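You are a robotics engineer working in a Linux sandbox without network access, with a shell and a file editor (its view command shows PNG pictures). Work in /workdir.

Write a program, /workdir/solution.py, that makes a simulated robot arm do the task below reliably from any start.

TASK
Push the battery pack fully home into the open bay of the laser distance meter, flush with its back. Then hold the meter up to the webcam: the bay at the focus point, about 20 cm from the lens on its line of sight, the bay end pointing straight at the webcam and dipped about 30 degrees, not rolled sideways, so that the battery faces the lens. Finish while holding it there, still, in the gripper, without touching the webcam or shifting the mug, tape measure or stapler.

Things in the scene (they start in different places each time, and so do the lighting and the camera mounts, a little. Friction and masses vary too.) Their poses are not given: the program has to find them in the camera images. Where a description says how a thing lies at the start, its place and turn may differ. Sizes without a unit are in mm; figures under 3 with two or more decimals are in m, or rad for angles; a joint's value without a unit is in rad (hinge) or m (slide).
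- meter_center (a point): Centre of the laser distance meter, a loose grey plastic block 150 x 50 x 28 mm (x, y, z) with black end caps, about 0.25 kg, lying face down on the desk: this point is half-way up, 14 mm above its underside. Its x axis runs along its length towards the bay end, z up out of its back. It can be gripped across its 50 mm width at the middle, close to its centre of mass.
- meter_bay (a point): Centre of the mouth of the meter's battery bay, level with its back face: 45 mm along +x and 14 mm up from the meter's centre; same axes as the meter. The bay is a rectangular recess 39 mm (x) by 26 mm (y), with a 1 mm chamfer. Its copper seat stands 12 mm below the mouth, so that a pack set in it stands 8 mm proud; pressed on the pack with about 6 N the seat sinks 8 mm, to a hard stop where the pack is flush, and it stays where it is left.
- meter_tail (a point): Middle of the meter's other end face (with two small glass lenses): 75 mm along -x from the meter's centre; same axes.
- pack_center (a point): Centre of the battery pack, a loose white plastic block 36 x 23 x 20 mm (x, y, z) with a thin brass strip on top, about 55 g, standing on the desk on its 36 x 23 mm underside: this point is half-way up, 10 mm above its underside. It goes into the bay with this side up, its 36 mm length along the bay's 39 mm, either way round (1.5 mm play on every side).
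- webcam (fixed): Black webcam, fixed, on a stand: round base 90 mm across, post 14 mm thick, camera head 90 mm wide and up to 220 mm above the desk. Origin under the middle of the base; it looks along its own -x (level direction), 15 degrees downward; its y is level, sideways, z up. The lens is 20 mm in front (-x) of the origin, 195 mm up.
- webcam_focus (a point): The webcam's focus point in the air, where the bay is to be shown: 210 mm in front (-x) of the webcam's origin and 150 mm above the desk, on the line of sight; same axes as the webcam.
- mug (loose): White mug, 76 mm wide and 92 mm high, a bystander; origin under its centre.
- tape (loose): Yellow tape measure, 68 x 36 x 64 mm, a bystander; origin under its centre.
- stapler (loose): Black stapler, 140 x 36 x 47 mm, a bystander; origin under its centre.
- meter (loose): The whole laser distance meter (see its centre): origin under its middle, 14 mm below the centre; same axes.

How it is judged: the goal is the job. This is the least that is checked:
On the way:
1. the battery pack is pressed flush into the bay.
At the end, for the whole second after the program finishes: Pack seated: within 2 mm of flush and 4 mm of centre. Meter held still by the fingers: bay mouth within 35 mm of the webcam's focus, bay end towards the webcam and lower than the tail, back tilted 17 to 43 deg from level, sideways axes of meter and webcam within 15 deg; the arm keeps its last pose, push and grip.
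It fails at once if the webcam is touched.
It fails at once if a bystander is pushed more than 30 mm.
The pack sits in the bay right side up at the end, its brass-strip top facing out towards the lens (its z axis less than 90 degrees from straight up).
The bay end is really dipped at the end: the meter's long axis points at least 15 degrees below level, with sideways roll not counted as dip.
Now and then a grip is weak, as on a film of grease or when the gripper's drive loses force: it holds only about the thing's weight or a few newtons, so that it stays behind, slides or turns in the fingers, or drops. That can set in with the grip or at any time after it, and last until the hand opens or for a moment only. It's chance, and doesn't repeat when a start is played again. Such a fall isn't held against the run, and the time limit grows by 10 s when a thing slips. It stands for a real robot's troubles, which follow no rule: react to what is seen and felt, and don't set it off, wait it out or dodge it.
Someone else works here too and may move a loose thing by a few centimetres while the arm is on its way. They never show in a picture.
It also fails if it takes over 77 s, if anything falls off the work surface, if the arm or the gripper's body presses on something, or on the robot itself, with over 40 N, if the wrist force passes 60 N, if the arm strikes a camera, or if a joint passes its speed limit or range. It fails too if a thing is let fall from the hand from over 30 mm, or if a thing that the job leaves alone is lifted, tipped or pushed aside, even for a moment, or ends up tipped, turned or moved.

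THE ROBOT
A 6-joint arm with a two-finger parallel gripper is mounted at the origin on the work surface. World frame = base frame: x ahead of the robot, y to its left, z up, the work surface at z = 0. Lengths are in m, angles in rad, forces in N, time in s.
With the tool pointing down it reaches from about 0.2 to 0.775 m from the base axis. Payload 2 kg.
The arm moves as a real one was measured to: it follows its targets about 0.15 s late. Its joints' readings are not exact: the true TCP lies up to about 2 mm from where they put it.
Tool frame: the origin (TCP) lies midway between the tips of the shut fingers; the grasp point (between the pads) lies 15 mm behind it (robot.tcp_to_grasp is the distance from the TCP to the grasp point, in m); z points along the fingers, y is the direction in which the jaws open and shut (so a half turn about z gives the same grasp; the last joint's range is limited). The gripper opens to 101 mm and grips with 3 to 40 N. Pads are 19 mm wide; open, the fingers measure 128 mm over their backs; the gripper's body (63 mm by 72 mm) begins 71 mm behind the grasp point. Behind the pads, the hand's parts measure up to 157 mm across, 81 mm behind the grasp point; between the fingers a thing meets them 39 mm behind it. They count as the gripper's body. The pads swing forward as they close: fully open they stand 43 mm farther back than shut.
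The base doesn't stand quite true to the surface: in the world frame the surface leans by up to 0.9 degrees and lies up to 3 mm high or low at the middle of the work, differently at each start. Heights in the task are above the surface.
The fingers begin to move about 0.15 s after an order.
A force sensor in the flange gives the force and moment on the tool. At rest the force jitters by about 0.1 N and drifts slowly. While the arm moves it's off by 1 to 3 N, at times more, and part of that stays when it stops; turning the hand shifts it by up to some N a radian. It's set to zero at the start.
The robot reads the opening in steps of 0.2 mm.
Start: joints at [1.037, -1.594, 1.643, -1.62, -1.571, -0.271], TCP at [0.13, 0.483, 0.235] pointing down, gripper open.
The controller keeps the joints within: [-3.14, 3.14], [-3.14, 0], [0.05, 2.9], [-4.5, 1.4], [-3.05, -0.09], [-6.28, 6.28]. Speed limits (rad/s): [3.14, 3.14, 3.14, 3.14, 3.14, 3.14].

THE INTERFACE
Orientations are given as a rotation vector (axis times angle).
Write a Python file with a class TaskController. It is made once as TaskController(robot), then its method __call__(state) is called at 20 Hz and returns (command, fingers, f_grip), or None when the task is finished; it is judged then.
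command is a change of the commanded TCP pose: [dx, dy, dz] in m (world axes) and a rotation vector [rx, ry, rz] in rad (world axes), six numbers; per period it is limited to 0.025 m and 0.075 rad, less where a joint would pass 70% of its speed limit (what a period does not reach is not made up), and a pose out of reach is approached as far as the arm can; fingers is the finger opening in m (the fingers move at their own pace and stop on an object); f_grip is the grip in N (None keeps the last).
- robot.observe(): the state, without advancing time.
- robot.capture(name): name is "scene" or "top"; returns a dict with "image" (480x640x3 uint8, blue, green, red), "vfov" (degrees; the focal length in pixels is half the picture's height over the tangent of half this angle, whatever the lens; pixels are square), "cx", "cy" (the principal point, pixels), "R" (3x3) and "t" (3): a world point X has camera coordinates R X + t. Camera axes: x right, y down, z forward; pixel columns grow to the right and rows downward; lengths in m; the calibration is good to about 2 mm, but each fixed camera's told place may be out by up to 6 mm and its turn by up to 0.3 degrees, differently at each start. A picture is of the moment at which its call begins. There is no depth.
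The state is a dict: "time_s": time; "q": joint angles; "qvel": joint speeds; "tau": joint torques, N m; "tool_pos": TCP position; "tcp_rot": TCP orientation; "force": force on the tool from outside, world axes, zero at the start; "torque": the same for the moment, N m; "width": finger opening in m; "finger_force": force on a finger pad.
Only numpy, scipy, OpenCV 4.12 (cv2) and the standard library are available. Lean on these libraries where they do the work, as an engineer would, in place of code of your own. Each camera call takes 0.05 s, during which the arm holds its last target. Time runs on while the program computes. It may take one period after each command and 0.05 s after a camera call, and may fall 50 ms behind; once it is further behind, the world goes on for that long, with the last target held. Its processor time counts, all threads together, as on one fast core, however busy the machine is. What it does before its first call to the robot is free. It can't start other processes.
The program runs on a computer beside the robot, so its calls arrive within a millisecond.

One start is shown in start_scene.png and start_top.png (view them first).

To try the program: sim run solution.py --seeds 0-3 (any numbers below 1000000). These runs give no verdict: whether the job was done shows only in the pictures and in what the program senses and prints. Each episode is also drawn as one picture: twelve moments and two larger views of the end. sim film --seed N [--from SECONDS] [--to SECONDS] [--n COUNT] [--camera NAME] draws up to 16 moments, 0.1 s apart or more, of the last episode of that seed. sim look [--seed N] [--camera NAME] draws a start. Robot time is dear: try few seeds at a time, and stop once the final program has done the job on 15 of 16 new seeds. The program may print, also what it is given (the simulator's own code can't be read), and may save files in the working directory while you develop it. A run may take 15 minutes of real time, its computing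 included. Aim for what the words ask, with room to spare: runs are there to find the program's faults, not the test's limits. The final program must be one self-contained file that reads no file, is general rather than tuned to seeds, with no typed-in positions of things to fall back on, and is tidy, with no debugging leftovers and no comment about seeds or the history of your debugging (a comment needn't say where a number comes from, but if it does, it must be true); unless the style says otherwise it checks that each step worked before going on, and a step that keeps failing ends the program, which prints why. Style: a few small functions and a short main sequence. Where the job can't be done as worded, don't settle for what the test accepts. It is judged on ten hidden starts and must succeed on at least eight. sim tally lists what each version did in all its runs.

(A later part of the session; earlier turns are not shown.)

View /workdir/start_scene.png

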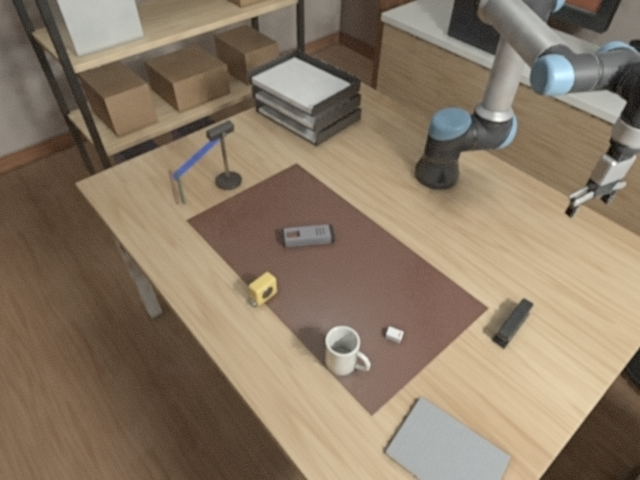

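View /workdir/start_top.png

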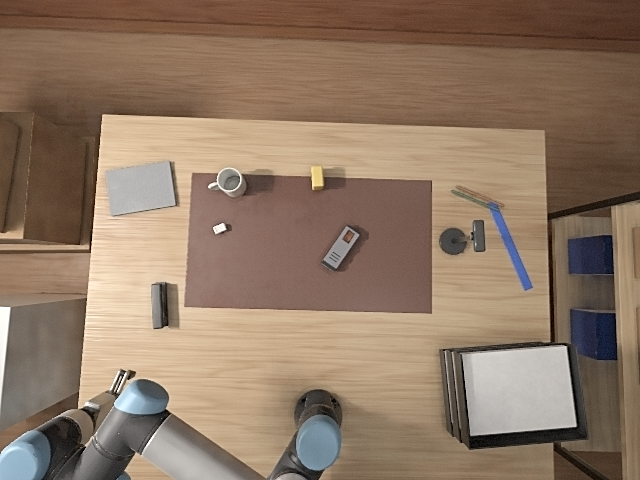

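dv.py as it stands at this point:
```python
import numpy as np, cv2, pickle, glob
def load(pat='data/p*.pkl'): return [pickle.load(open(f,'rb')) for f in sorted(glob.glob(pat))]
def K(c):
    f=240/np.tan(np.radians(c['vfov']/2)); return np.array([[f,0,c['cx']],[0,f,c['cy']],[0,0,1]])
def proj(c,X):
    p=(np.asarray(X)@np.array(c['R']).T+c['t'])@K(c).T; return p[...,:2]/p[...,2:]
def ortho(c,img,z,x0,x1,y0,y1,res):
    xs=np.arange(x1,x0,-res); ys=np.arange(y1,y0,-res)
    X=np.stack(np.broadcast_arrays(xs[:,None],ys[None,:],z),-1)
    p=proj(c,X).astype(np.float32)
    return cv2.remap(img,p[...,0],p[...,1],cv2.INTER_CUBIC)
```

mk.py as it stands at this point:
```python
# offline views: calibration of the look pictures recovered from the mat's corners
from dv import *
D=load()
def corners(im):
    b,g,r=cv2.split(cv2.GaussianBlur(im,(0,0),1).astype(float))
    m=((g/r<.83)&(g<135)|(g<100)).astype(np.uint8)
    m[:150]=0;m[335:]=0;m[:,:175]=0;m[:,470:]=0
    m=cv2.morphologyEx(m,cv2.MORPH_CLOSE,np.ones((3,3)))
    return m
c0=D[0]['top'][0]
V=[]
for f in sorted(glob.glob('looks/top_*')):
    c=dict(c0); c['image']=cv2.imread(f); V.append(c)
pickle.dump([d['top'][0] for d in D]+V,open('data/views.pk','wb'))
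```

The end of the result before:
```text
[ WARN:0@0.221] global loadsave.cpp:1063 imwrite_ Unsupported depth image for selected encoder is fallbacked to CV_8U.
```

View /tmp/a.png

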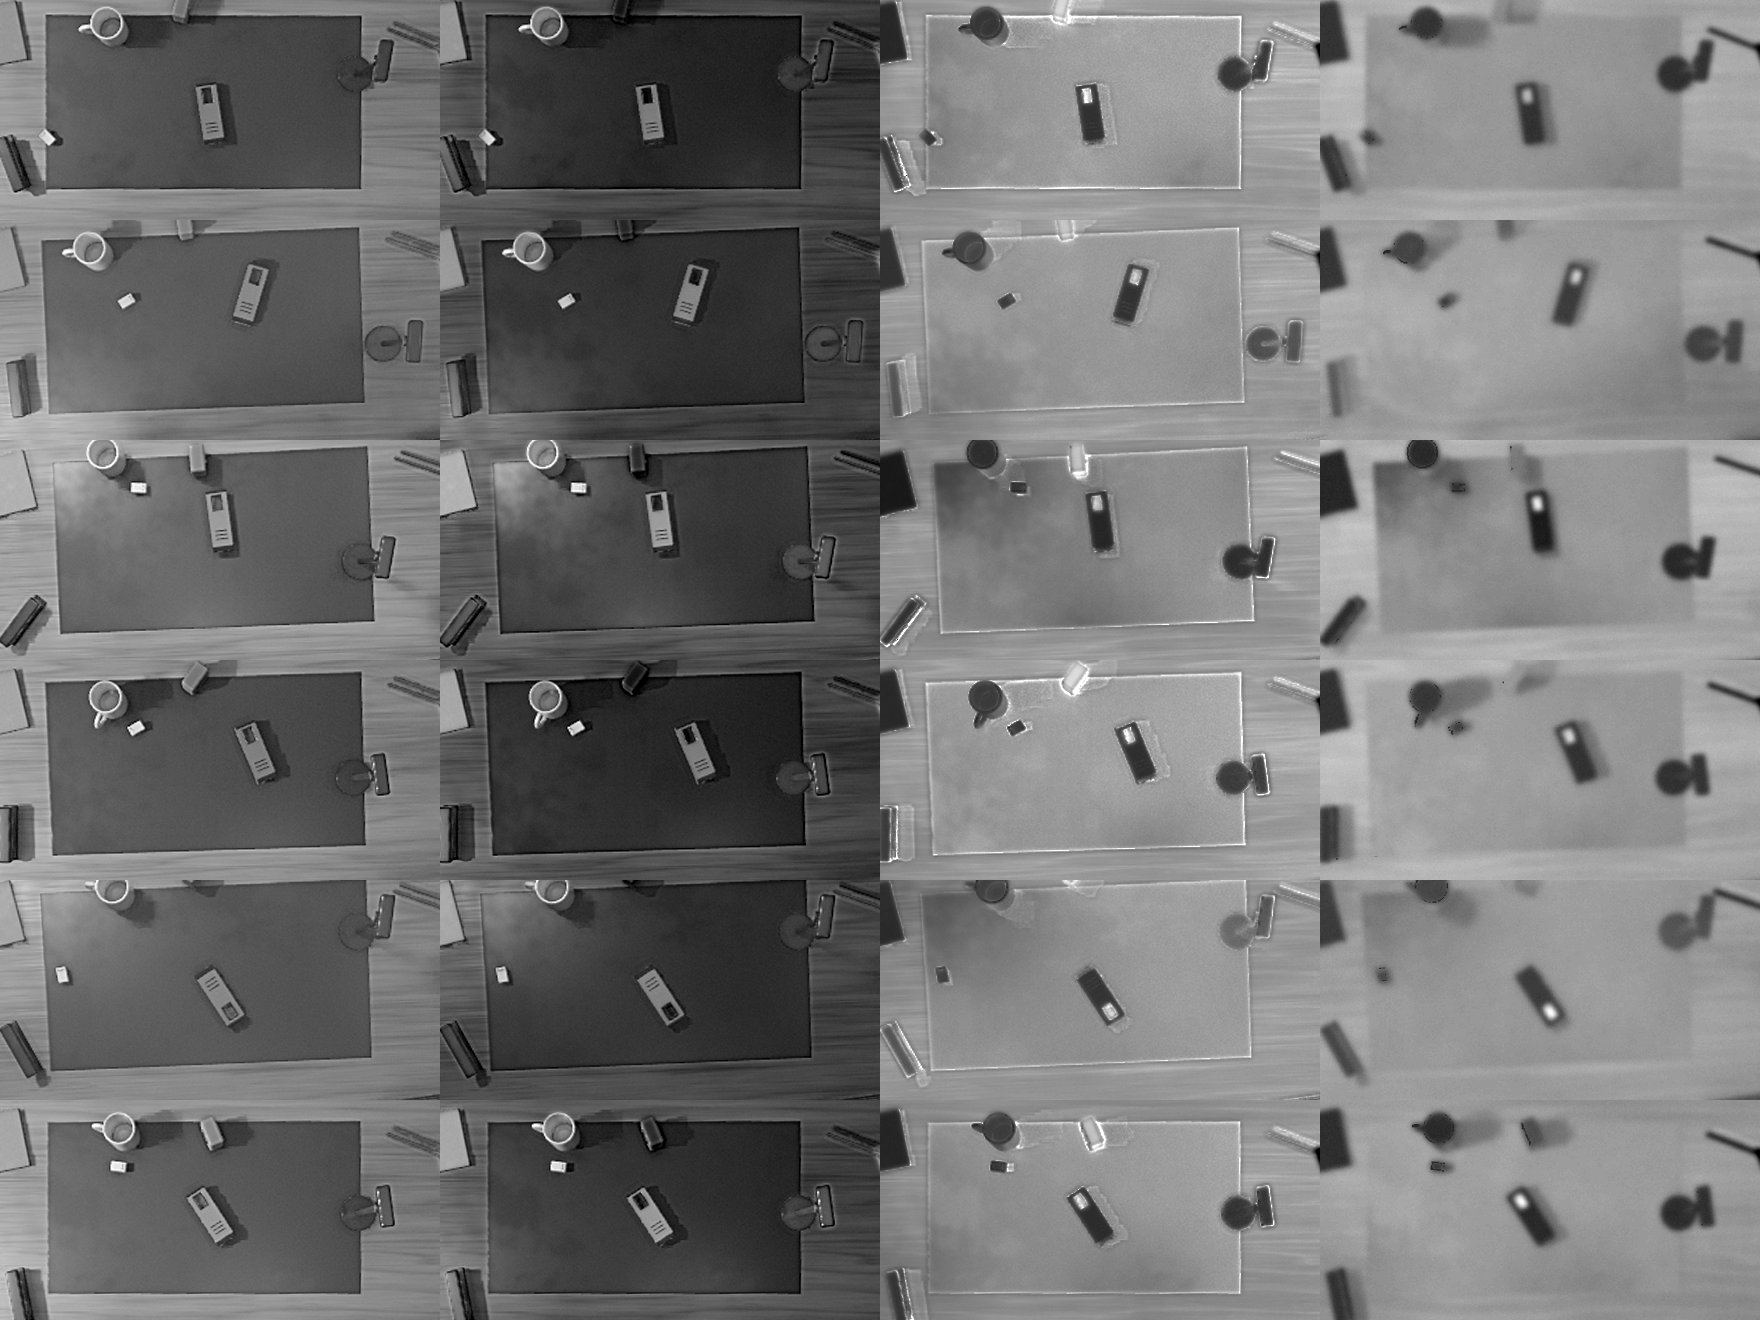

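```bash
cd /workdir; cat > vis.py <<'E'
import cv2
import numpy as np
from scipy import ndimage, optimize
from scipy.spatial.transform import Rotation

cv2.setNumThreads(1)

METER_SIZE = (0.150, 0.050, 0.028)
METER_GREY = (-0.065, 0.071, 0.025)
BAY_X = 0.045
PACK_SIZE = (0.036, 0.023, 0.020)
CELL = 0.003
GRID = np.stack(np.meshgrid(np.arange(0.2, 0.85, CELL), np.arange(-0.6, 0.55, CELL), indexing="ij"), -1)


def place(pose, points):
    c, s = np.cos(pose[2]), np.sin(pose[2])
    return np.asarray(points) @ np.array([[c, s], [-s, c]]) + pose[:2]


class View:
    def __init__(self, shot):
        focal = 240 / np.tan(np.radians(shot["vfov"] / 2))
        lens = np.array([[focal, 0, shot["cx"]], [0, focal, shot["cy"]], [0, 0, 1]])
        self.matrix = lens @ np.c_[shot["R"], shot["t"]]
        self.blue, self.green, red = cv2.split(shot["image"].astype(np.float32))
        self.warmth = red - self.green

    def pixels(self, xy, z):
        uvw = xy @ self.matrix[:, :2].T + np.multiply.outer(z, self.matrix[:, 2]) + self.matrix[:, 3]
        return uvw[..., :2] / uvw[..., 2:]

    def sample(self, channel, xy, z):
        uv = self.pixels(xy, z)
        return ndimage.map_coordinates(channel, [uv[..., 1], uv[..., 0]], order=1, mode="nearest")


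def template(length, width, yaw, margin, disc=False):
    n = int((np.hypot(length, width) / 2 + margin) / CELL)
    xy = np.moveaxis(np.mgrid[-n:n + 1, -n:n + 1], 0, -1) * CELL
    local = place((0, 0, -yaw), xy)
    outside = np.linalg.norm(xy, axis=-1) - length / 2 if disc else (abs(local) - (length / 2, width / 2)).max(-1)
    inner = np.clip(0.5 - outside / CELL, 0, 1)
    rim = np.clip(0.5 - (outside - margin) / CELL, 0, 1) - inner
    return (inner / inner.sum()).astype(np.float32), (rim / rim.sum()).astype(np.float32)


def standout(plan, length, width, yaw, margin, disc=False):
    """How far a patch of this shape stands above its rim, less its own unevenness."""
    inner, rim = template(length, width, yaw, margin, disc)
    mean = cv2.filter2D(plan, -1, inner)
    spread = np.sqrt(np.maximum(cv2.filter2D(plan * plan, -1, inner) - mean * mean, 0))
    return mean - cv2.filter2D(plan, -1, rim) - 0.5 * spread


def search(score_map, turns):
    yaws = np.arange(turns) * np.pi / turns
    scores = np.array([score_map(yaw) for yaw in yaws])
    k, i, j = np.unravel_index(scores.argmax(), scores.shape)
    return np.r_[GRID[i, j], yaws[k]], scores[k, i, j]


def outline(x0, x1, half):
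    xs, ys = np.arange(x0 + 0.003, x1 - 0.0025, 0.001), np.arange(0.003 - half, half - 0.0025, 0.001)
    sides = [((xs, half), (0, 1)), ((xs, -half), (0, -1)), ((x0, ys), (-1, 0)), ((x1, ys), (1, 0))]
    return [(np.stack(np.broadcast_arrays(*p), -1), np.array(n)) for p, n in sides]


def fit_outline(view, channel, pose, sides, z, steps=(0.005, 0.002)):
    points = np.concatenate([p for p, _ in sides])
    normals = np.concatenate([np.broadcast_to(n, p.shape) for p, n in sides])
    unit = np.array([1, 1, 1 / abs(points).max()])

    def cost(pose, step):
        inner, outer = view.sample(channel, place(pose, [points - step * normals, points + step * normals]), z)
        return np.mean(outer - inner)

    for step in steps:
        simplex = pose + np.vstack([np.zeros(3), np.diag(unit * step / 2)])
        fit = optimize.minimize(cost, pose, (step,), "Nelder-Mead",
                                options={"initial_simplex": simplex, "xatol": 2e-4, "fatol": 0.02})
        pose = fit.x
    return pose, -fit.fun


def find_meter(view):
    length, width, height = METER_SIZE
    plan = view.sample(view.blue - 3 * np.minimum(view.warmth, 30), GRID, height)
    pose, score = search(lambda yaw: standout(plan, 0.136, width, yaw, 0.012), 18)
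    ends = place(pose, [[(sign * BAY_X + dx, dy) for dx in (-.008, 0, .008) for dy in (-.004, .004)] for sign in (1, -1)])
    bay, tail = view.sample(view.green + 6 * view.warmth, ends, height).mean(1)
    pose[2] += np.pi * (tail > bay)
    return *fit_outline(view, view.blue, pose, outline(*METER_GREY), height), score, bay, tail


def find_pack(view):
    length, width, height = PACK_SIZE
    plan = view.sample(view.blue, GRID, height)
    pose, score = search(lambda yaw: standout(plan, length, width, yaw, 0.009), 9)
    return *fit_outline(view, view.blue, pose, outline(-length / 2, length / 2, width / 2), height), score


def find_webcam(view):
    dark = -view.warmth
    base = standout(view.sample(dark, GRID, 0.01), 0.09, 0.09, 0, 0.015, True)
    plan = view.sample(dark, GRID, 0.205)
    pose, score = search(lambda yaw: base + 0.7*standout(plan, 0.03, 0.09, yaw, 0.012), 18)
    return *fit_outline(view, dark, pose, outline(-0.015, 0.015, 0.045), 0.205, (0.005,)), score, pose
E
cat > tv.py <<'E'
from dv import *; from vis import *; import time
np.set_printoptions(precision=4,suppress=True,linewidth=200)
V=pickle.load(open('data/views.pk','rb'))
A=[[],[],[]]
for i,c in enumerate(V):
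    v=View(c); t=time.time(); m=find_meter(v); t1=time.time(); p=find_pack(v); t2=time.time(); w=find_webcam(v); t3=time.time()
    print(i,m[0],np.round(m[1:]),p[0],np.round(p[1:]),w[0],np.round(w[1:3]),np.round(w[3]-w[0],3),np.round([t1-t,t2-t1,t3-t2],2))
    g=np.stack(np.meshgrid(np.arange(-.09,.09,.001),np.arange(-.045,.045,.001)),-1)
    for a,(q,z,gg) in zip(A,((m[0],.028,g),(p[0],.02,g*.4),(w[0]+[0,0,np.pi/2+np.pi*(np.sin(w[0][2])>0)],.205,g))):
        uv=v.pixels(place(q,gg),z).astype(np.float32); a.append(cv2.remap(c['image'],uv[...,0],uv[...,1],cv2.INTER_CUBIC))
cv2.imwrite('/tmp/a.png',np.vstack([np.hstack(a[i:i+7]) for a in A for i in range(0,42,7)]))
M=[np.mean(a,0) for a in A]
cv2.imwrite('/tmp/b.png',cv2.resize(np.vstack(M).astype(np.uint8),None,fx=5,fy=5,interpolation=cv2.INTER_CUBIC))
for pr,x0 in ((M[0][62:66,:,0].mean(0),-90),(M[0][40:50,:,0].mean(0),-90),(M[0][:,80:100,0].mean(1),-45),(M[0][:,125:145,0].mean(1),-45)):
    g=np.gradient(pr); print([(round(x0+i+(g[i-1]-g[i+1])/2/(g[i-1]-2*g[i]+g[i+1]),1),round(g[i])) for i in range(1,len(g)-1) if abs(g[i])>5 and abs(g[i])>=max(abs(g[i-1]),abs(g[i+1]))])
E
python3 tv.py | sed 's/np.float64//g'
```

View /tmp/a.png

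View /tmp/b.png

```text
0 [ 0.2018 -0.5845  1.6742] [ 35.  82. 197. 193.] [0.4574 0.433  0.7901] [93. 83.] [ 0.6177 -0.3422  1.3829] [15. 23.] [-0.001  0.     0.013] [1.99 0.76 1.43]
1 [0.5329 0.0683 4.5216] [ 71.  60. 146. 350.] [0.4321 0.2128 0.4677] [123. 105.] [ 0.5226 -0.366   1.596 ] [16. 24.] [ 0.001 -0.    -0.025] [1.48 0.61 1.38]
2 [0.5935 0.1104 1.7298] [ 72.  61. 311. 123.] [0.4876 0.231  0.5066] [113.  98.] [ 0.4433 -0.4096  1.5984] [16. 26.] [-0.003  0.002 -0.028] [1.57 0.7  1.38]
3 [ 0.5538 -0.0444  3.8349] [ 62.  61. 127. 336.] [0.5264 0.269  1.5882] [120. 103.] [ 0.6548 -0.2514  1.333 ] [11. 20.] [-0.002 -0.001  0.063] [1.56 0.7  1.51]
4 [0.7087 0.5136 3.3323] [ 42.  57. 175. 178.] [0.5551 0.4153 0.2164] [115.  95.] [ 0.6303 -0.3204  1.5432] [14. 19.] [-0.001 -0.001  0.028] [1.73 0.78 1.62]
5 [ 0.5432 -0.0112  3.1603] [ 64.  59. 122. 250.] [0.5069 0.1914 2.3678] [121. 108.] [ 0.5754 -0.3911  1.4423] [13. 21.] [-0.     0.001 -0.046] [1.75 0.72 1.54]
6 [ 0.6568 -0.5746  3.617 ] [ 7. 55. 48. 56.] [0.5987 0.235  2.1104] [106.  99.] [ 0.4879 -0.408   1.4986] [10. 17.] [ 0.003 -0.     0.072] [1.84 0.78 1.67]
7 [ 0.2066 -0.5554  4.8091] [ 49.  79. 217. 233.] [0.4504 0.3475 2.7928] [104.  91.] [ 0.6326 -0.3508  1.6726] [14. 22.] [ 0.002 -0.     0.073] [1.87 0.78 1.62]
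8 [ 0.2085 -0.5196  4.8483] [ 40.  63. 231. 237.] [0.5301 0.4308 0.1825] [79. 69.] [ 0.6546 -0.353   1.4678] [12. 19.] [-0.011 -0.001  0.103] [1.83 0.77 1.64]
9 [ 0.2286 -0.5279  4.8365] [ 55.  49. 193. 223.] [0.608  0.2523 1.7397] [119. 113.] [ 0.5994 -0.3693  1.7171] [15. 23.] [0.003 0.    0.028] [1.88 0.79 1.58]
10 [ 0.2086 -0.6074  1.6796] [ 33.  88. 226. 224.] [0.5706 0.3183 1.7111] [107. 102.] [ 0.5178 -0.3939  1.5912] [14. 24.] [ 0.003  0.001 -0.02 ] [1.91 0.81 1.62]
11 [0.7226 0.5004 3.3452] [ 36.  52. 148. 150.] [0.5526 0.3059 0.0888] [97. 93.] [ 0.4897 -0.4974  1.6902] [18. 33.] [ 0.001 -0.001  0.055] [1.68 0.82 1.73]
12 [ 0.2179 -0.5552  1.707 ] [ 61.  62. 216. 215.] [0.6821 0.2054 1.4843] [124. 109.] [ 0.4971 -0.3466  1.3973] [16. 24.] [-0.    -0.001 -0.001] [1.93 0.82 1.72]
13 [ 0.2167 -0.512   4.8239] [ 44.  56. 197. 200.] [0.4381 0.2746 1.5856] [137. 101.] [ 0.4394 -0.3973  1.4454] [13. 21.] [ 0.001 -0.002 -0.049] [1.97 0.83 1.79]
14 [ 0.468  -0.046   3.4633] [ 66.  54. 130. 343.] [0.5477 0.2347 2.6445] [111. 105.] [ 0.6397 -0.304   1.61  ] [11. 17.] [-0.002  0.001 -0.039] [2.04 0.83 1.73]
15 [ 0.2086 -0.6007  1.6721] [ 41.  82. 221. 219.] [0.4655 0.3061 2.5647] [110.  98.] [ 0.5918 -0.3861  1.5656] [16. 26.] [0.001 0.002 0.005] [1.91 0.84 1.69]
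16 [ 0.5318 -0.0217  3.7076] [ 71.  64. 138. 362.] [0.4061 0.2134 2.2189] [121. 107.] [ 0.529  -0.3366  1.4784] [13. 21.] [ 0.001  0.001 -0.082] [1.87 0.78 1.68]
17 [ 0.2052 -0.5255  4.8481] [ 47.  63. 190. 208.] [0.6311 0.2116 2.1065] [133. 122.] [ 0.5024 -0.3361  1.6976] [14. 23.] [0.004 0.    0.048] [1.96 0.85 1.7 ]
18 [0.4563 0.1067 4.3704] [ 76.  64. 147. 298.] [0.5232 0.3299 2.1599] [123. 116.] [ 0.6747 -0.2658  1.7403] [12. 21.] [-0.001 -0.001  0.005] [1.9  0.76 1.6 ]
19 [ 0.2008 -0.5926  1.6765] [ 35.  73. 214. 208.] [0.5584 0.2466 1.4121] [123. 107.] [ 0.5478 -0.4332  1.6444] [12. 20.] [ 0.    -0.002  0.101] [1.97 0.92 1.69]
20 [ 0.2013 -0.5393  4.8102] [ 57.  63. 202. 210.] [0.6034 0.2856 0.5751] [109. 105.] [ 0.6076 -0.3687  1.3084] [14. 21.] [ 0.003 -0.     0.088] [1.77 0.73 1.54]
21 [ 0.6363 -0.0189  2.2878] [ 38.  53. 221. 116.] [0.4085 0.2827 0.9823] [96. 90.] [ 0.51   -0.4548  1.4361] [13. 23.] [ 0.002 -0.001 -0.04 ] [1.71 0.76 1.51]
22 [0.5104 0.0011 3.7213] [ 57.  44. 152. 400.] [0.5647 0.3965 0.1777] [101.  90.] [0.5214 0.0118 2.1095] [ 8. 14.] [0.003 0.    0.159] [1.72 0.75 1.77]
23 [0.4557 0.082  2.1186] [ 79.  63. 346. 149.] [0.3836 0.3445 0.3139] [115. 111.] [ 0.4399 -0.2964  1.5047] [10. 18.] [ 0.     0.002 -0.108] [1.89 0.79 1.6 ]
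24 [ 0.694  -0.0155  5.8952] [ 46.  53. 132. 206.] [0.4823 0.3005 0.1269] [108.  90.] [ 0.6677 -0.3057  1.7777] [11. 19.] [ 0.    -0.    -0.032] [1.86 0.8  1.68]
25 [ 0.2132 -0.7133  4.8219] [ 28.  78. 189. 195.] [0.4621 0.1896 0.0855] [113. 101.] [ 0.5971 -0.4285  1.7634] [13. 22.] [ 0.002 -0.001 -0.018] [2.26 0.95 1.93]
26 [ 0.2106 -0.526   4.8431] [ 48.  62. 209. 216.] [0.4237 0.4178 1.1834] [90. 65.] [ 0.5565 -0.4569  1.5739] [16. 27.] [ 0.004  0.001 -0.003] [2.16 0.91 1.93]
27 [ 0.6106 -0.0008  0.6285] [ 51.  49. 266. 136.] [0.4603 0.3404 0.1273] [110.  94.] [ 0.4858 -0.4924  1.7045] [12. 22.] [-0.001  0.     0.041] [2.16 0.92 1.91]
28 [ 0.233  -0.5441  4.8479] [ 36.  51. 198. 205.] [0.5679 0.2661 1.7659] [114.  96.] [ 0.6022 -0.4105  1.6741] [12. 19.] [-0.    -0.     0.071] [2.15 0.93 1.65]
29 [0.6482 0.03   2.9659] [ 76.  72. 352. 136.] [0.5776 0.4273 1.1211] [92. 78.] [ 0.6701 -0.2699  1.4826] [12. 21.] [ 0.001 -0.    -0.086] [1.71 0.81 1.81]
30 [ 0.2026 -0.6045  1.6823] [ 40.  72. 219. 218.] [0.4521 0.3744 2.3292] [122. 107.] [ 0.5948 -0.3425  1.4246] [12. 20.] [ 0.001  0.001 -0.028] [2.04 0.82 1.66]
31 [ 0.2313 -0.5545  4.8532] [ 39.  49. 215. 218.] [0.5443 0.3746 1.3791] [104.  90.] [ 0.5112 -0.33    1.7117] [11. 16.] [0.001 0.    0.034] [1.93 0.92 1.79]
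32 [0.5441 0.0082 5.8749] [ 82.  68. 172. 349.] [0.5573 0.2453 0.576 ] [120. 104.] [ 0.6294 -0.3079  1.3906] [13. 22.] [ 0.003 -0.001  0.006] [1.97 0.89 1.84]
33 [ 0.5622 -0.0718  0.1204] [ 60.  53. 315. 135.] [0.3948 0.3405 2.2188] [112.  99.] [ 0.5177 -0.3142  1.4068] [13. 19.] [ 0.     0.002 -0.011] [2.07 0.86 1.94]
34 [ 0.667  -0.5831  3.6161] [  8.  63. -17.  24.] [0.586  0.3898 0.507 ] [123. 111.] [ 0.6748 -0.3025  1.5124] [12. 19.] [ 0.005 -0.001  0.058] [2.1  0.85 1.96]
35 [ 0.2096 -0.6477  1.6996] [ 25.  62. 191. 187.] [0.5048 0.276  1.3928] [129. 111.] [ 0.5071 -0.5301  1.8978] [ 9. 18.] [ 0.002 -0.001  0.022] [2.39 0.96 2.02]
36 [0.51   0.0244 0.5757] [ 73.  62. 380. 133.] [0.635  0.2559 1.4369] [118. 115.] [ 0.5207 -0.3458  1.7131] [13. 23.] [-0.003  0.001  0.032] [2.06 0.94 1.91]
37 [0.5128 0.0655 0.3972] [ 68.  53. 307. 136.] [0.3915 0.3586 1.209 ] [119.  92.] [ 0.502  -0.3531  1.6676] [15. 22.] [ 0.001 -0.001  0.078] [2.78 0.83 1.94]
38 [0.4932 0.0963 5.3983] [ 69.  55. 149. 435.] [0.5139 0.2888 0.3803] [121. 108.] [ 0.6055 -0.3814  1.8517] [14. 24.] [-0.     0.     0.068] [2.22 0.95 1.98]
39 [0.6259 0.0357 4.2053] [ 47.  46. 137. 289.] [0.5616 0.3725 0.8599] [117.  86.] [ 0.5038 -0.3475  1.7069] [12. 19.] [-0.001 -0.     0.038] [2.11 0.86 1.97]
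40 [ 0.2083 -0.5241  4.8392] [ 49.  64. 195. 207.] [0.5685 0.2562 0.5695] [119. 108.] [ 0.5343 -0.371   1.5391] [15. 24.] [0.002 0.002 0.032] [2.29 0.95 1.74]
41 [ 0.2059 -0.6052  1.6927] [ 52.  89. 208. 207.] [0.4907 0.37   1.97  ] [121. 105.] [ 0.528  -0.3639  1.4442] [17. 25.] [-0.001  0.001 -0.048] [1.96 0.77 2.19]
[((-64.6), 16), ((70.2), -12)]
[((-64.8), 19), ((-48.0), -6), ((-43.4), 7), ((-37.9), -8), ((-33.5), 7), ((-27.8), -7), ((-23.4), 7), ((25.2), -9), ((64.6), 8), ((70.4), -12)]
[((-25.5), 16), ((25.5), -20), ((41.9), 5)]
[((-25.7), 16), ((-13.5), -9), ((13.2), 8), ((25.4), -20)]
```

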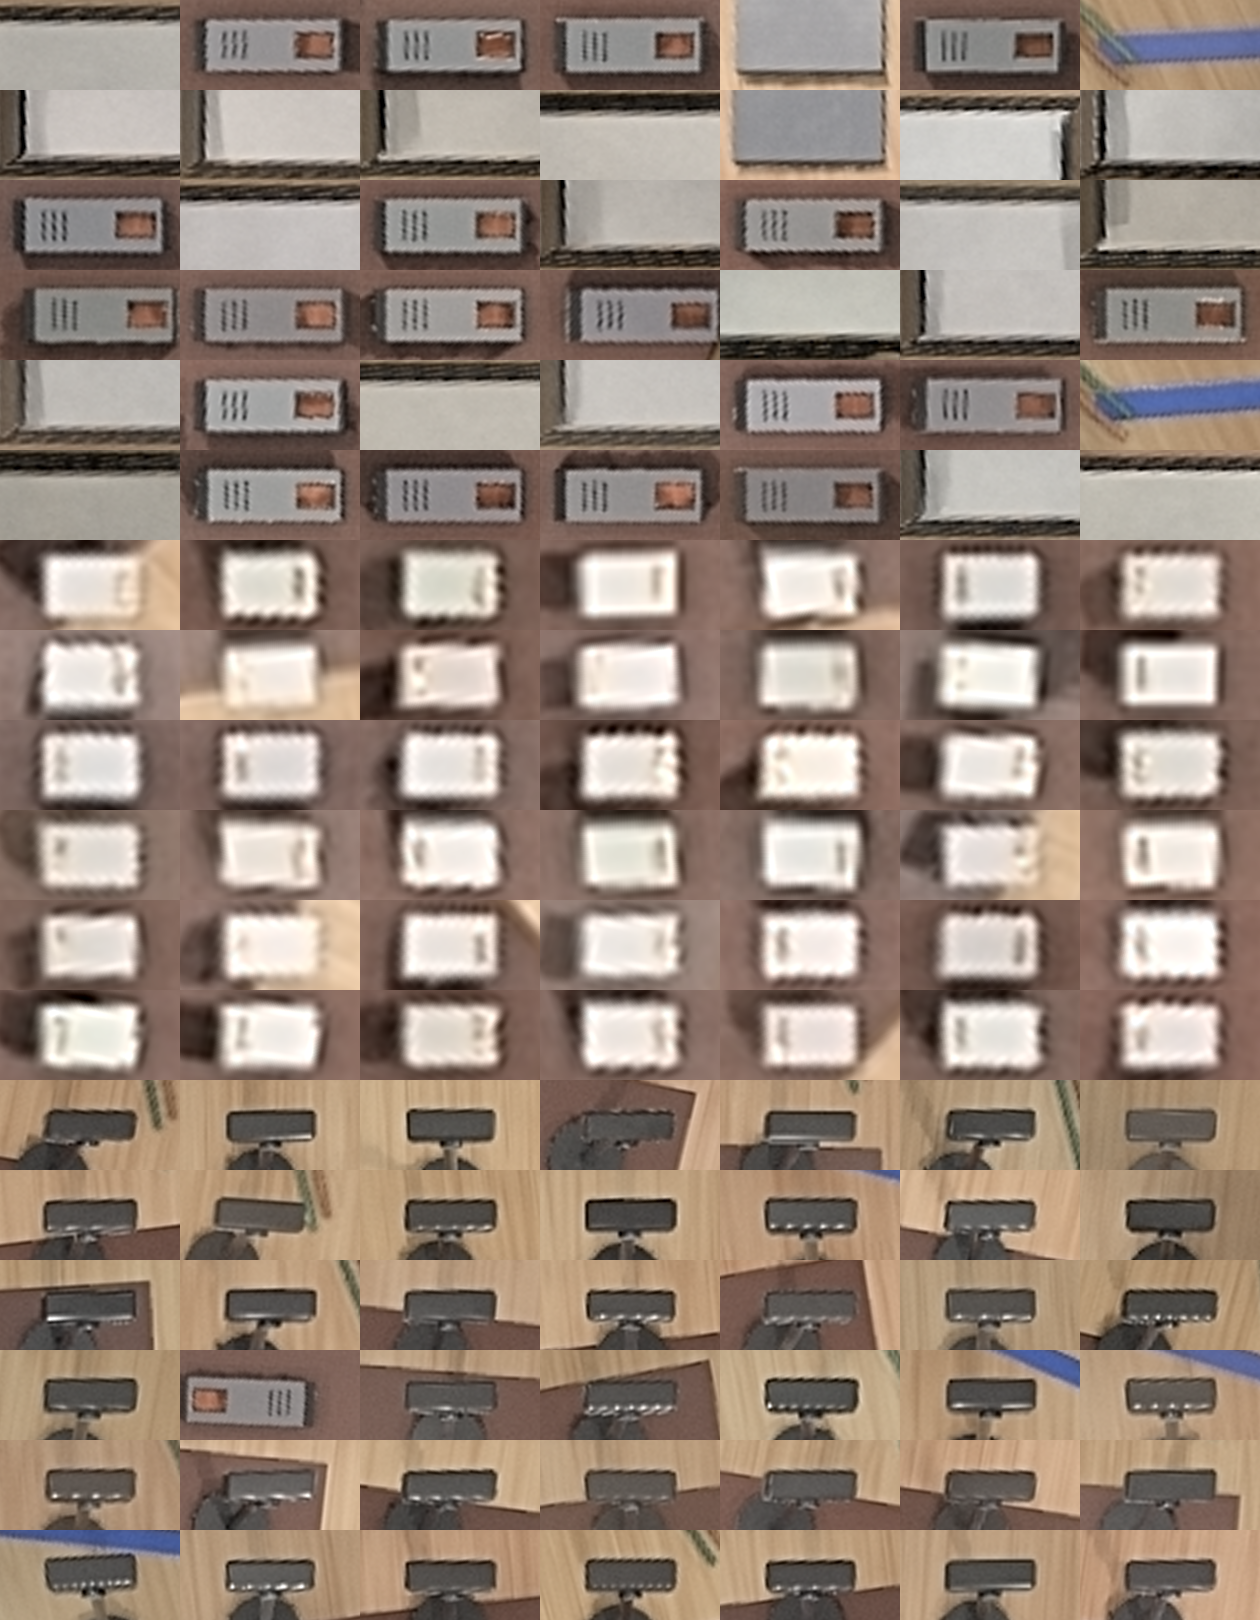

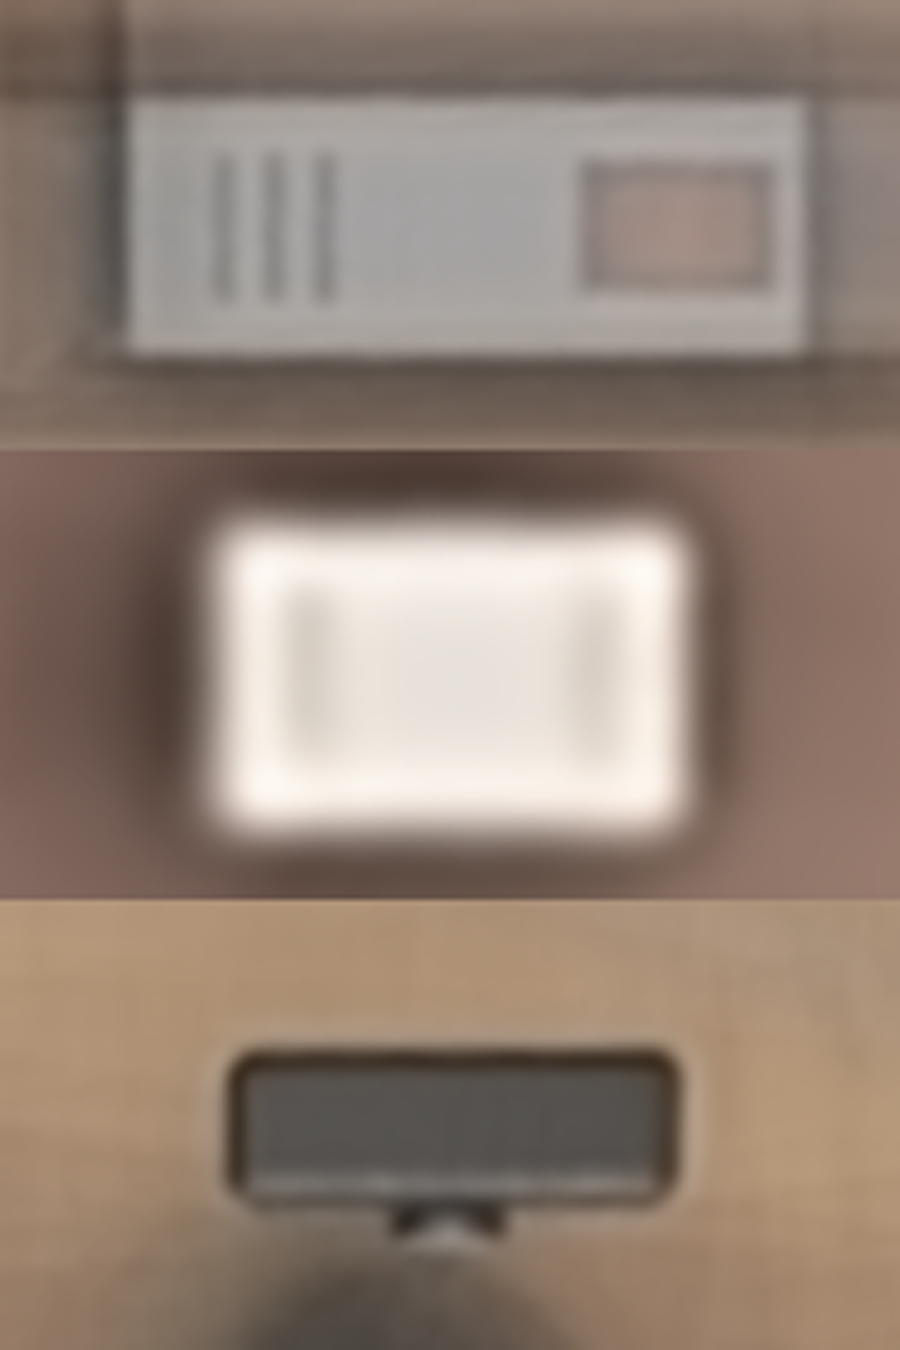

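```bash
cd /workdir; python3 - <<'E'
s=open('vis.py').read()
a=s.index('def template'); b=s.index('def outline')
s=s[:a]+'''def standout(plan, length, width, yaw):
    """Per cell: how far a rectangle centred there stands above the brightest of its four borders."""
    side = int(np.hypot(*plan.shape))
    turn = cv2.getRotationMatrix2D((plan.shape[1] / 2, plan.shape[0] / 2), -np.degrees(yaw), 1)
    turn[:, 2] += (side - np.array(plan.shape[::-1])) / 2
    turned = cv2.warpAffine(plan, turn, (side, side), borderMode=cv2.BORDER_REPLICATE)
    n, m = int(length / CELL / 2), int(width / CELL / 2)
    ends, flanks = cv2.blur(turned, (2 * m - 1, 3)), cv2.blur(turned, (3, 2 * n - 1))
    border = np.maximum(np.maximum(np.roll(ends, n + 2, 0), np.roll(ends, -n - 2, 0)),
                        np.maximum(np.roll(flanks, m + 2, 1), np.roll(flanks, -m - 2, 1)))
    score = cv2.blur(turned, (2 * m + 1, 2 * n + 1)) - border
    return cv2.warpAffine(score, turn, plan.shape[::-1], flags=cv2.INTER_LINEAR | cv2.WARP_INVERSE_MAP)


def search(plan, length, width, turns, bonus=0):
    yaws = np.arange(turns) * np.pi / turns
    scores = np.array([standout(plan, length, width, yaw) + bonus for yaw in yaws])
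    k, i, j = np.unravel_index(scores.argmax(), scores.shape)
    global SECOND
    SECOND = scores.max(0)[np.linalg.norm(GRID-GRID[i,j],axis=-1)>.07].max()
    return np.r_[GRID[i, j], yaws[k]], np.array([scores[k, i, j],SECOND])


'''+s[b:]
s=s.replace("view.blue - 3 * np.minimum(view.warmth, 30)","np.minimum(view.blue,170) - 2 * np.clip(view.warmth, 0, 30)")
s=s.replace("search(lambda yaw: standout(plan, 0.136, width, yaw, 0.012), 18)","search(plan, 0.136, width, 18)")
s=s.replace("search(lambda yaw: standout(plan, length, width, yaw, 0.009), 9)","search(plan, length, width, 9)")
s=s.replace("(-0.065, 0.071, 0.025)","(-0.065, 0.070, 0.025)")
a=s.index('def find_webcam')
s=s[:a]+'''def find_webcam(view):
    dark = -4 * view.warmth - view.green
    floor = view.sample(-view.warmth, GRID, 0.01)
    base = cv2.GaussianBlur(floor, (0, 0), 0.02 / CELL) - cv2.GaussianBlur(floor, (0, 0), 0.04 / CELL)
    pose, score = search(view.sample(dark, GRID, 0.205), 0.03, 0.09, 18, 10 * base)
    return *fit_outline(view, dark, pose, outline(-0.015, 0.015, 0.045), 0.205), score, pose
'''
open('vis.py','w').write(s)
t=open('tv.py').read().replace("np.round(m[1:])","np.round(np.hstack(m[1:]))").replace("np.round(p[1:])","np.round(np.hstack(p[1:]))").replace("np.round(w[1:3])","np.round(np.hstack(w[1:3]))")
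open('tv.py','w').write(t)
E
python3 tv.py | sed 's/np.float64//g'
```

View /tmp/a.png

```text
0 [0.5175 0.0264 0.1519] [ 65.  58.  19. 245. 112.] [0.4574 0.433  0.7897] [93. 53. 43.] [ 0.6174 -0.3427  1.4027] [ 88. 173. 144.] [-0.     0.004 -0.006] [0.35 0.18 0.31]
1 [0.5328 0.0681 4.5215] [ 72.  61.  16. 146. 350.] [0.4321 0.2128 0.4677] [123.  81.  26.] [ 0.523  -0.3653  1.6024] [ 88. 169. 151.] [ 0.001  0.002 -0.032] [0.27 0.16 0.29]
2 [0.5934 0.1113 1.7297] [ 74.  65.  22. 311. 123.] [0.4876 0.231  0.5066] [113.  75.  37.] [ 0.444  -0.4102  1.5994] [109. 210. 177.] [-0.001  0.002 -0.029] [0.25 0.16 0.28]
3 [ 0.5536 -0.0446  3.833 ] [ 64.  58.  18. 118. 341.] [0.5264 0.269  1.5881] [120.  77.  35.] [ 0.6184 -0.6654  3.4057] [ 33. 172. 123.] [-0.01   0.065 -0.788] [0.31 0.15 0.33]
4 [0.5152 0.1283 4.2414] [ 73.  59.  16. 137. 351.] [0.5551 0.4153 0.216 ] [115.  74.  31.] [ 0.6202 -0.6682  0.2682] [ 26. 164. 119.] [-0.018  0.068  0.255] [0.24 0.15 0.31]
5 [ 0.5433 -0.0112  3.162 ] [ 66.  59.  17. 122. 250.] [0.5069 0.1914 2.3678] [121.  79.  30.] [ 0.5756 -0.3914  1.439 ] [ 89. 173. 140.] [-0.001  0.001 -0.043] [0.24 0.15 0.27]
6 [ 0.6161 -0.0745  5.9875] [ 57.  52.  23. 143. 304.] [0.5987 0.235  2.1104] [106.  69.  39.] [ 0.6553 -0.6033  2.9078] [  3. 129. 123.] [0.001 0.003 0.059] [0.25 0.17 0.29]
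7 [ 0.6778 -0.0412  4.6114] [ 32.  50.  20. 131. 201.] [0.4504 0.3475 2.7928] [104.  70.  40.] [ 0.631  -0.351   1.6534] [ 67. 124.  97.] [0.001 0.003 0.092] [0.26 0.15 0.27]
8 [0.4638 0.0672 5.5522] [ 67.  59.  20. 171. 361.] [0.5301 0.4308 0.1825] [79. 57. 26.] [ 0.6441 -0.3521  1.5454] [ 81. 145. 142.] [0.003 0.001 0.2  ] [0.25 0.15 0.26]
9 [ 0.6331 -0.011   2.0183] [ 45.  50.  17. 182. 116.] [0.608  0.2523 1.7397] [119.  79.  29.] [ 0.7031 -0.5558  1.7608] [  2. 176. 173.] [-0.002 -0.044  0.857] [0.26 0.15 0.3 ]
10 [0.6272 0.038  4.3939] [ 69.  60.  18. 155. 386.] [0.5706 0.3183 1.7111] [107.  74.  33.] [ 0.5183 -0.3948  1.5863] [111. 202. 188.] [-0.     0.002 -0.016] [0.25 0.16 0.27]
11 [0.5897 0.09   3.7447] [ 69.  49.  17. 131. 358.] [0.5526 0.3059 0.0888] [97. 78. 40.] [ 0.4895 -0.5003  1.6054] [ 59. 214. 125.] [0.002 0.005 0.14 ] [0.24 0.16 0.3 ]
12 [0.5988 0.0025 0.132 ] [ 72.  61.  18. 336. 129.] [0.6821 0.2054 1.4846] [124.  84.  26.] [ 0.6989 -0.5845  0.2949] [  2. 201. 153.] [ 0.002 -0.015  0.054] [0.25 0.16 0.29]
13 [0.5171 0.0165 4.6755] [ 73.  61.  17. 135. 311.] [0.4381 0.2747 1.5857] [137.  78.  41.] [ 0.4394 -0.3976  1.4387] [ 87. 166. 139.] [ 0.001  0.002 -0.042] [0.28 0.17 0.25]
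14 [ 0.4675 -0.0462  3.4619] [ 65.  49.  14. 130. 343.] [0.5477 0.2347 2.6445] [111.  75.  39.] [ 0.4924 -0.049   2.2766] [ 15. 105. 101.] [0.005 0.01  0.167] [0.22 0.17 0.3 ]
15 [0.495  0.0704 1.8352] [ 72.  46.  20. 388. 148.] [0.4655 0.3061 2.5647] [110.  69.  25.] [ 0.592  -0.3866  1.5716] [ 89. 196. 153.] [ 0.001  0.003 -0.001] [0.26 0.15 0.3 ]
16 [ 0.5315 -0.0219  3.708 ] [ 71.  60.  18. 138. 362.] [0.4061 0.2134 2.2189] [121.  80.  38.] [ 0.5513 -0.0219  2.4914] [ 18. 120. 109.] [-0.003  0.01   0.127] [0.29 0.14 0.27]
17 [ 0.5702 -0.0874  0.4058] [ 50.  46.  20. 310. 123.] [0.6311 0.2116 2.1066] [133.  81.  33.] [ 0.6489 -0.6684  0.2824] [ 33. 161. 136.] [-0.008  0.068 -0.108] [0.25 0.16 0.32]
18 [0.4562 0.1064 4.3708] [ 76.  60.  18. 147. 298.] [0.5232 0.3299 2.1599] [123.  94.  38.] [ 0.6931 -0.5807  0.0185] [  5. 197. 125.] [-0.001 -0.019 -0.018] [0.25 0.15 0.27]
19 [0.5662 0.073  1.7923] [ 60.  51.  18. 291. 119.] [0.5584 0.2466 1.4121] [123.  90.  35.] [ 0.548  -0.4354  1.5883] [ 59. 149. 100.] [-0.     0.003 -0.017] [0.25 0.15 0.29]
20 [ 0.5683 -0.0207  2.7284] [ 41.  49.  19. 149. 124.] [0.6034 0.2856 0.5754] [109.  78.  50.] [ 0.6077 -0.369   1.3248] [ 59. 155. 116.] [0.    0.003 0.071] [0.27 0.2  0.27]
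21 [ 0.636  -0.0186  2.2857] [ 38.  51.  17. 221. 116.] [0.4085 0.2827 0.9823] [96. 60. 32.] [ 0.5094 -0.4562  1.4147] [ 60. 176. 154.] [ 0.003  0.003 -0.018] [0.26 0.16 0.3 ]
22 [0.5432 0.0227 0.5847] [ 30.  43.  14. 204. 166.] [0.5647 0.3965 0.1776] [101.  65.  21.] [ 0.7102 -0.6017  1.9914] [  1. 144. 110.] [ 0.003  0.002 -0.246] [0.27 0.15 0.29]
23 [0.4553 0.0825 2.118 ] [ 79.  55.  19. 346. 149.] [0.3836 0.3445 0.3139] [115.  83.  35.] [ 0.6729 -0.5959  2.152 ] [  1. 164. 103.] [ 0.001 -0.004 -0.058] [0.26 0.17 0.31]
24 [ 0.6938 -0.0154  5.8951] [ 46.  51.  21. 116. 193.] [0.4823 0.3005 0.1269] [108.  77.  40.] [ 0.6689 -0.31    1.7631] [ 50. 111.  98.] [0.002 0.004 0.157] [0.28 0.18 0.33]
25 [ 0.6221 -0.0874  0.2106] [ 56.  53.  24. 356. 112.] [0.4621 0.1896 0.0855] [113.  83.  39.] [ 0.5978 -0.4305  1.7579] [ 64. 178. 119.] [ 0.001  0.005 -0.013] [0.3  0.18 0.28]
26 [ 0.5314 -0.1413  2.4746] [ 68.  55.  22. 341. 118.] [0.4237 0.4178 1.1832] [90. 50. 29.] [ 0.5576 -0.4572  1.5747] [ 78. 203. 136.] [-0.001  0.001 -0.004] [0.27 0.17 0.29]
27 [ 0.6112 -0.0005  0.6282] [ 53.  45.  19. 269. 123.] [0.4603 0.3404 0.1273] [110.  68.  38.] [ 0.4865 -0.4963  1.6753] [ 57. 167. 137.] [0.001 0.004 0.07 ] [0.27 0.16 0.31]
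28 [ 0.6178 -0.056   1.315 ] [ 54.  44.  18. 289. 123.] [0.5679 0.2661 1.7659] [114.  70.  31.] [ 0.7022 -0.6026  0.0187] [  4. 152. 148.] [-0.001  0.003 -0.019] [0.27 0.16 0.28]
29 [0.6482 0.03   2.966 ] [ 78.  70.  19. 352. 136.] [0.5776 0.4273 1.1211] [92. 55. 36.] [ 0.6433 -0.6043  1.5846] [  2. 167. 121.] [ 0.001  0.004 -0.014] [0.25 0.14 0.28]
30 [0.4901 0.0642 3.3864] [ 75.  55.  15. 154. 334.] [0.4521 0.3744 2.3292] [122.  85.  29.] [0.5317 0.0758 2.9915] [ 14. 109. 108.] [-0.002 -0.004 -0.199] [0.27 0.17 0.3 ]
31 [0.6662 0.0072 5.6853] [ 59.  45.  13. 153. 292.] [0.5443 0.3746 1.3791] [104.  69.  24.] [ 0.7148 -0.5769  0.0675] [  4. 133.  83.] [ 0.004 -0.023  0.282] [0.27 0.17 0.31]
32 [0.5446 0.008  5.8758] [ 85.  71.  28. 155. 349.] [0.5573 0.2453 0.576 ] [120.  78.  37.] [ 0.7021 -0.597   3.1601] [  5. 177. 136.] [-0.01  -0.003 -0.368] [0.28 0.17 0.34]
33 [ 0.5629 -0.0717  0.1204] [ 62.  53.  19. 315. 135.] [0.3948 0.3405 2.2188] [112.  76.  31.] [ 0.6333 -0.6711  0.1704] [ 31. 142. 107.] [-0.01   0.071  0.004] [0.24 0.15 0.31]
34 [0.5507 0.0315 2.6434] [ 69.  54.  25. 390. 146.] [0.586  0.3898 0.5069] [123.  82.  40.] [ 0.6656 -0.5995  1.5564] [  1. 166. 124.] [-0.001 -0.     0.014] [0.27 0.18 0.3 ]
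35 [0.5995 0.0663 2.2062] [ 43.  53.  19. 193. 114.] [0.5048 0.276  1.3928] [129.  83.  43.] [ 0.509  -0.5356  1.8123] [ 53. 148. 108.] [-0.003  0.002  0.108] [0.27 0.17 0.31]
36 [0.5106 0.0248 0.576 ] [ 76.  63.  18. 380. 133.] [0.635  0.2559 1.438 ] [118.  83.  39.] [ 0.5203 -0.3452  1.7083] [ 73. 144. 141.] [0.001 0.    0.037] [0.24 0.16 0.3 ]
37 [0.5134 0.0658 0.3977] [ 70.  53.  14. 307. 136.] [0.3915 0.3586 1.209 ] [119.  83.  29.] [ 0.502  -0.353   1.6642] [ 92. 116. 102.] [ 0.001  0.002 -0.093] [0.24 0.17 0.3 ]
38 [0.4934 0.0959 5.3987] [ 69.  55.  15. 136. 429.] [0.5139 0.2888 0.3803] [121.  76.  38.] [ 0.6058 -0.3821  1.8574] [ 86. 191. 161.] [-0.004  0.001  0.062] [0.25 0.17 0.28]
39 [0.6258 0.0357 4.2063] [ 48.  44.  13. 137. 289.] [0.5616 0.3725 0.8599] [117.  71.  37.] [ 0.6807 -0.5999  3.1598] [  3. 109.  93.] [ 0.002 -0.    -0.193] [0.26 0.14 0.28]
40 [0.549  0.0955 3.3264] [ 72.  60.  19. 104. 319.] [0.5685 0.2562 0.5702] [119.  84.  28.] [ 0.534  -0.3712  1.5394] [ 90. 180. 169.] [0.002 0.002 0.031] [0.27 0.16 0.28]
41 [0.5585 0.0342 2.1977] [ 65.  53.  21. 301. 164.] [0.4907 0.37   1.97  ] [121.  84.  32.] [ 0.6606 -0.6099  0.5267] [  1. 191. 168.] [-0.005  0.01  -0.178] [0.26 0.16 0.31]
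[((-64.6), 21), ((69.3), -21)]
[((-64.6), 21), ((-48.2), -14), ((-43.8), 16), ((-38.3), -18), ((-33.9), 17), ((-28.2), -17), ((-23.9), 17), ((24.8), -18), ((64.2), 19), ((69.6), -21)]
[((-26.0), 22), ((25.8), -25)]
[((-26.0), 21), ((-13.5), -18), ((13.0), 17), ((25.8), -24)]
```

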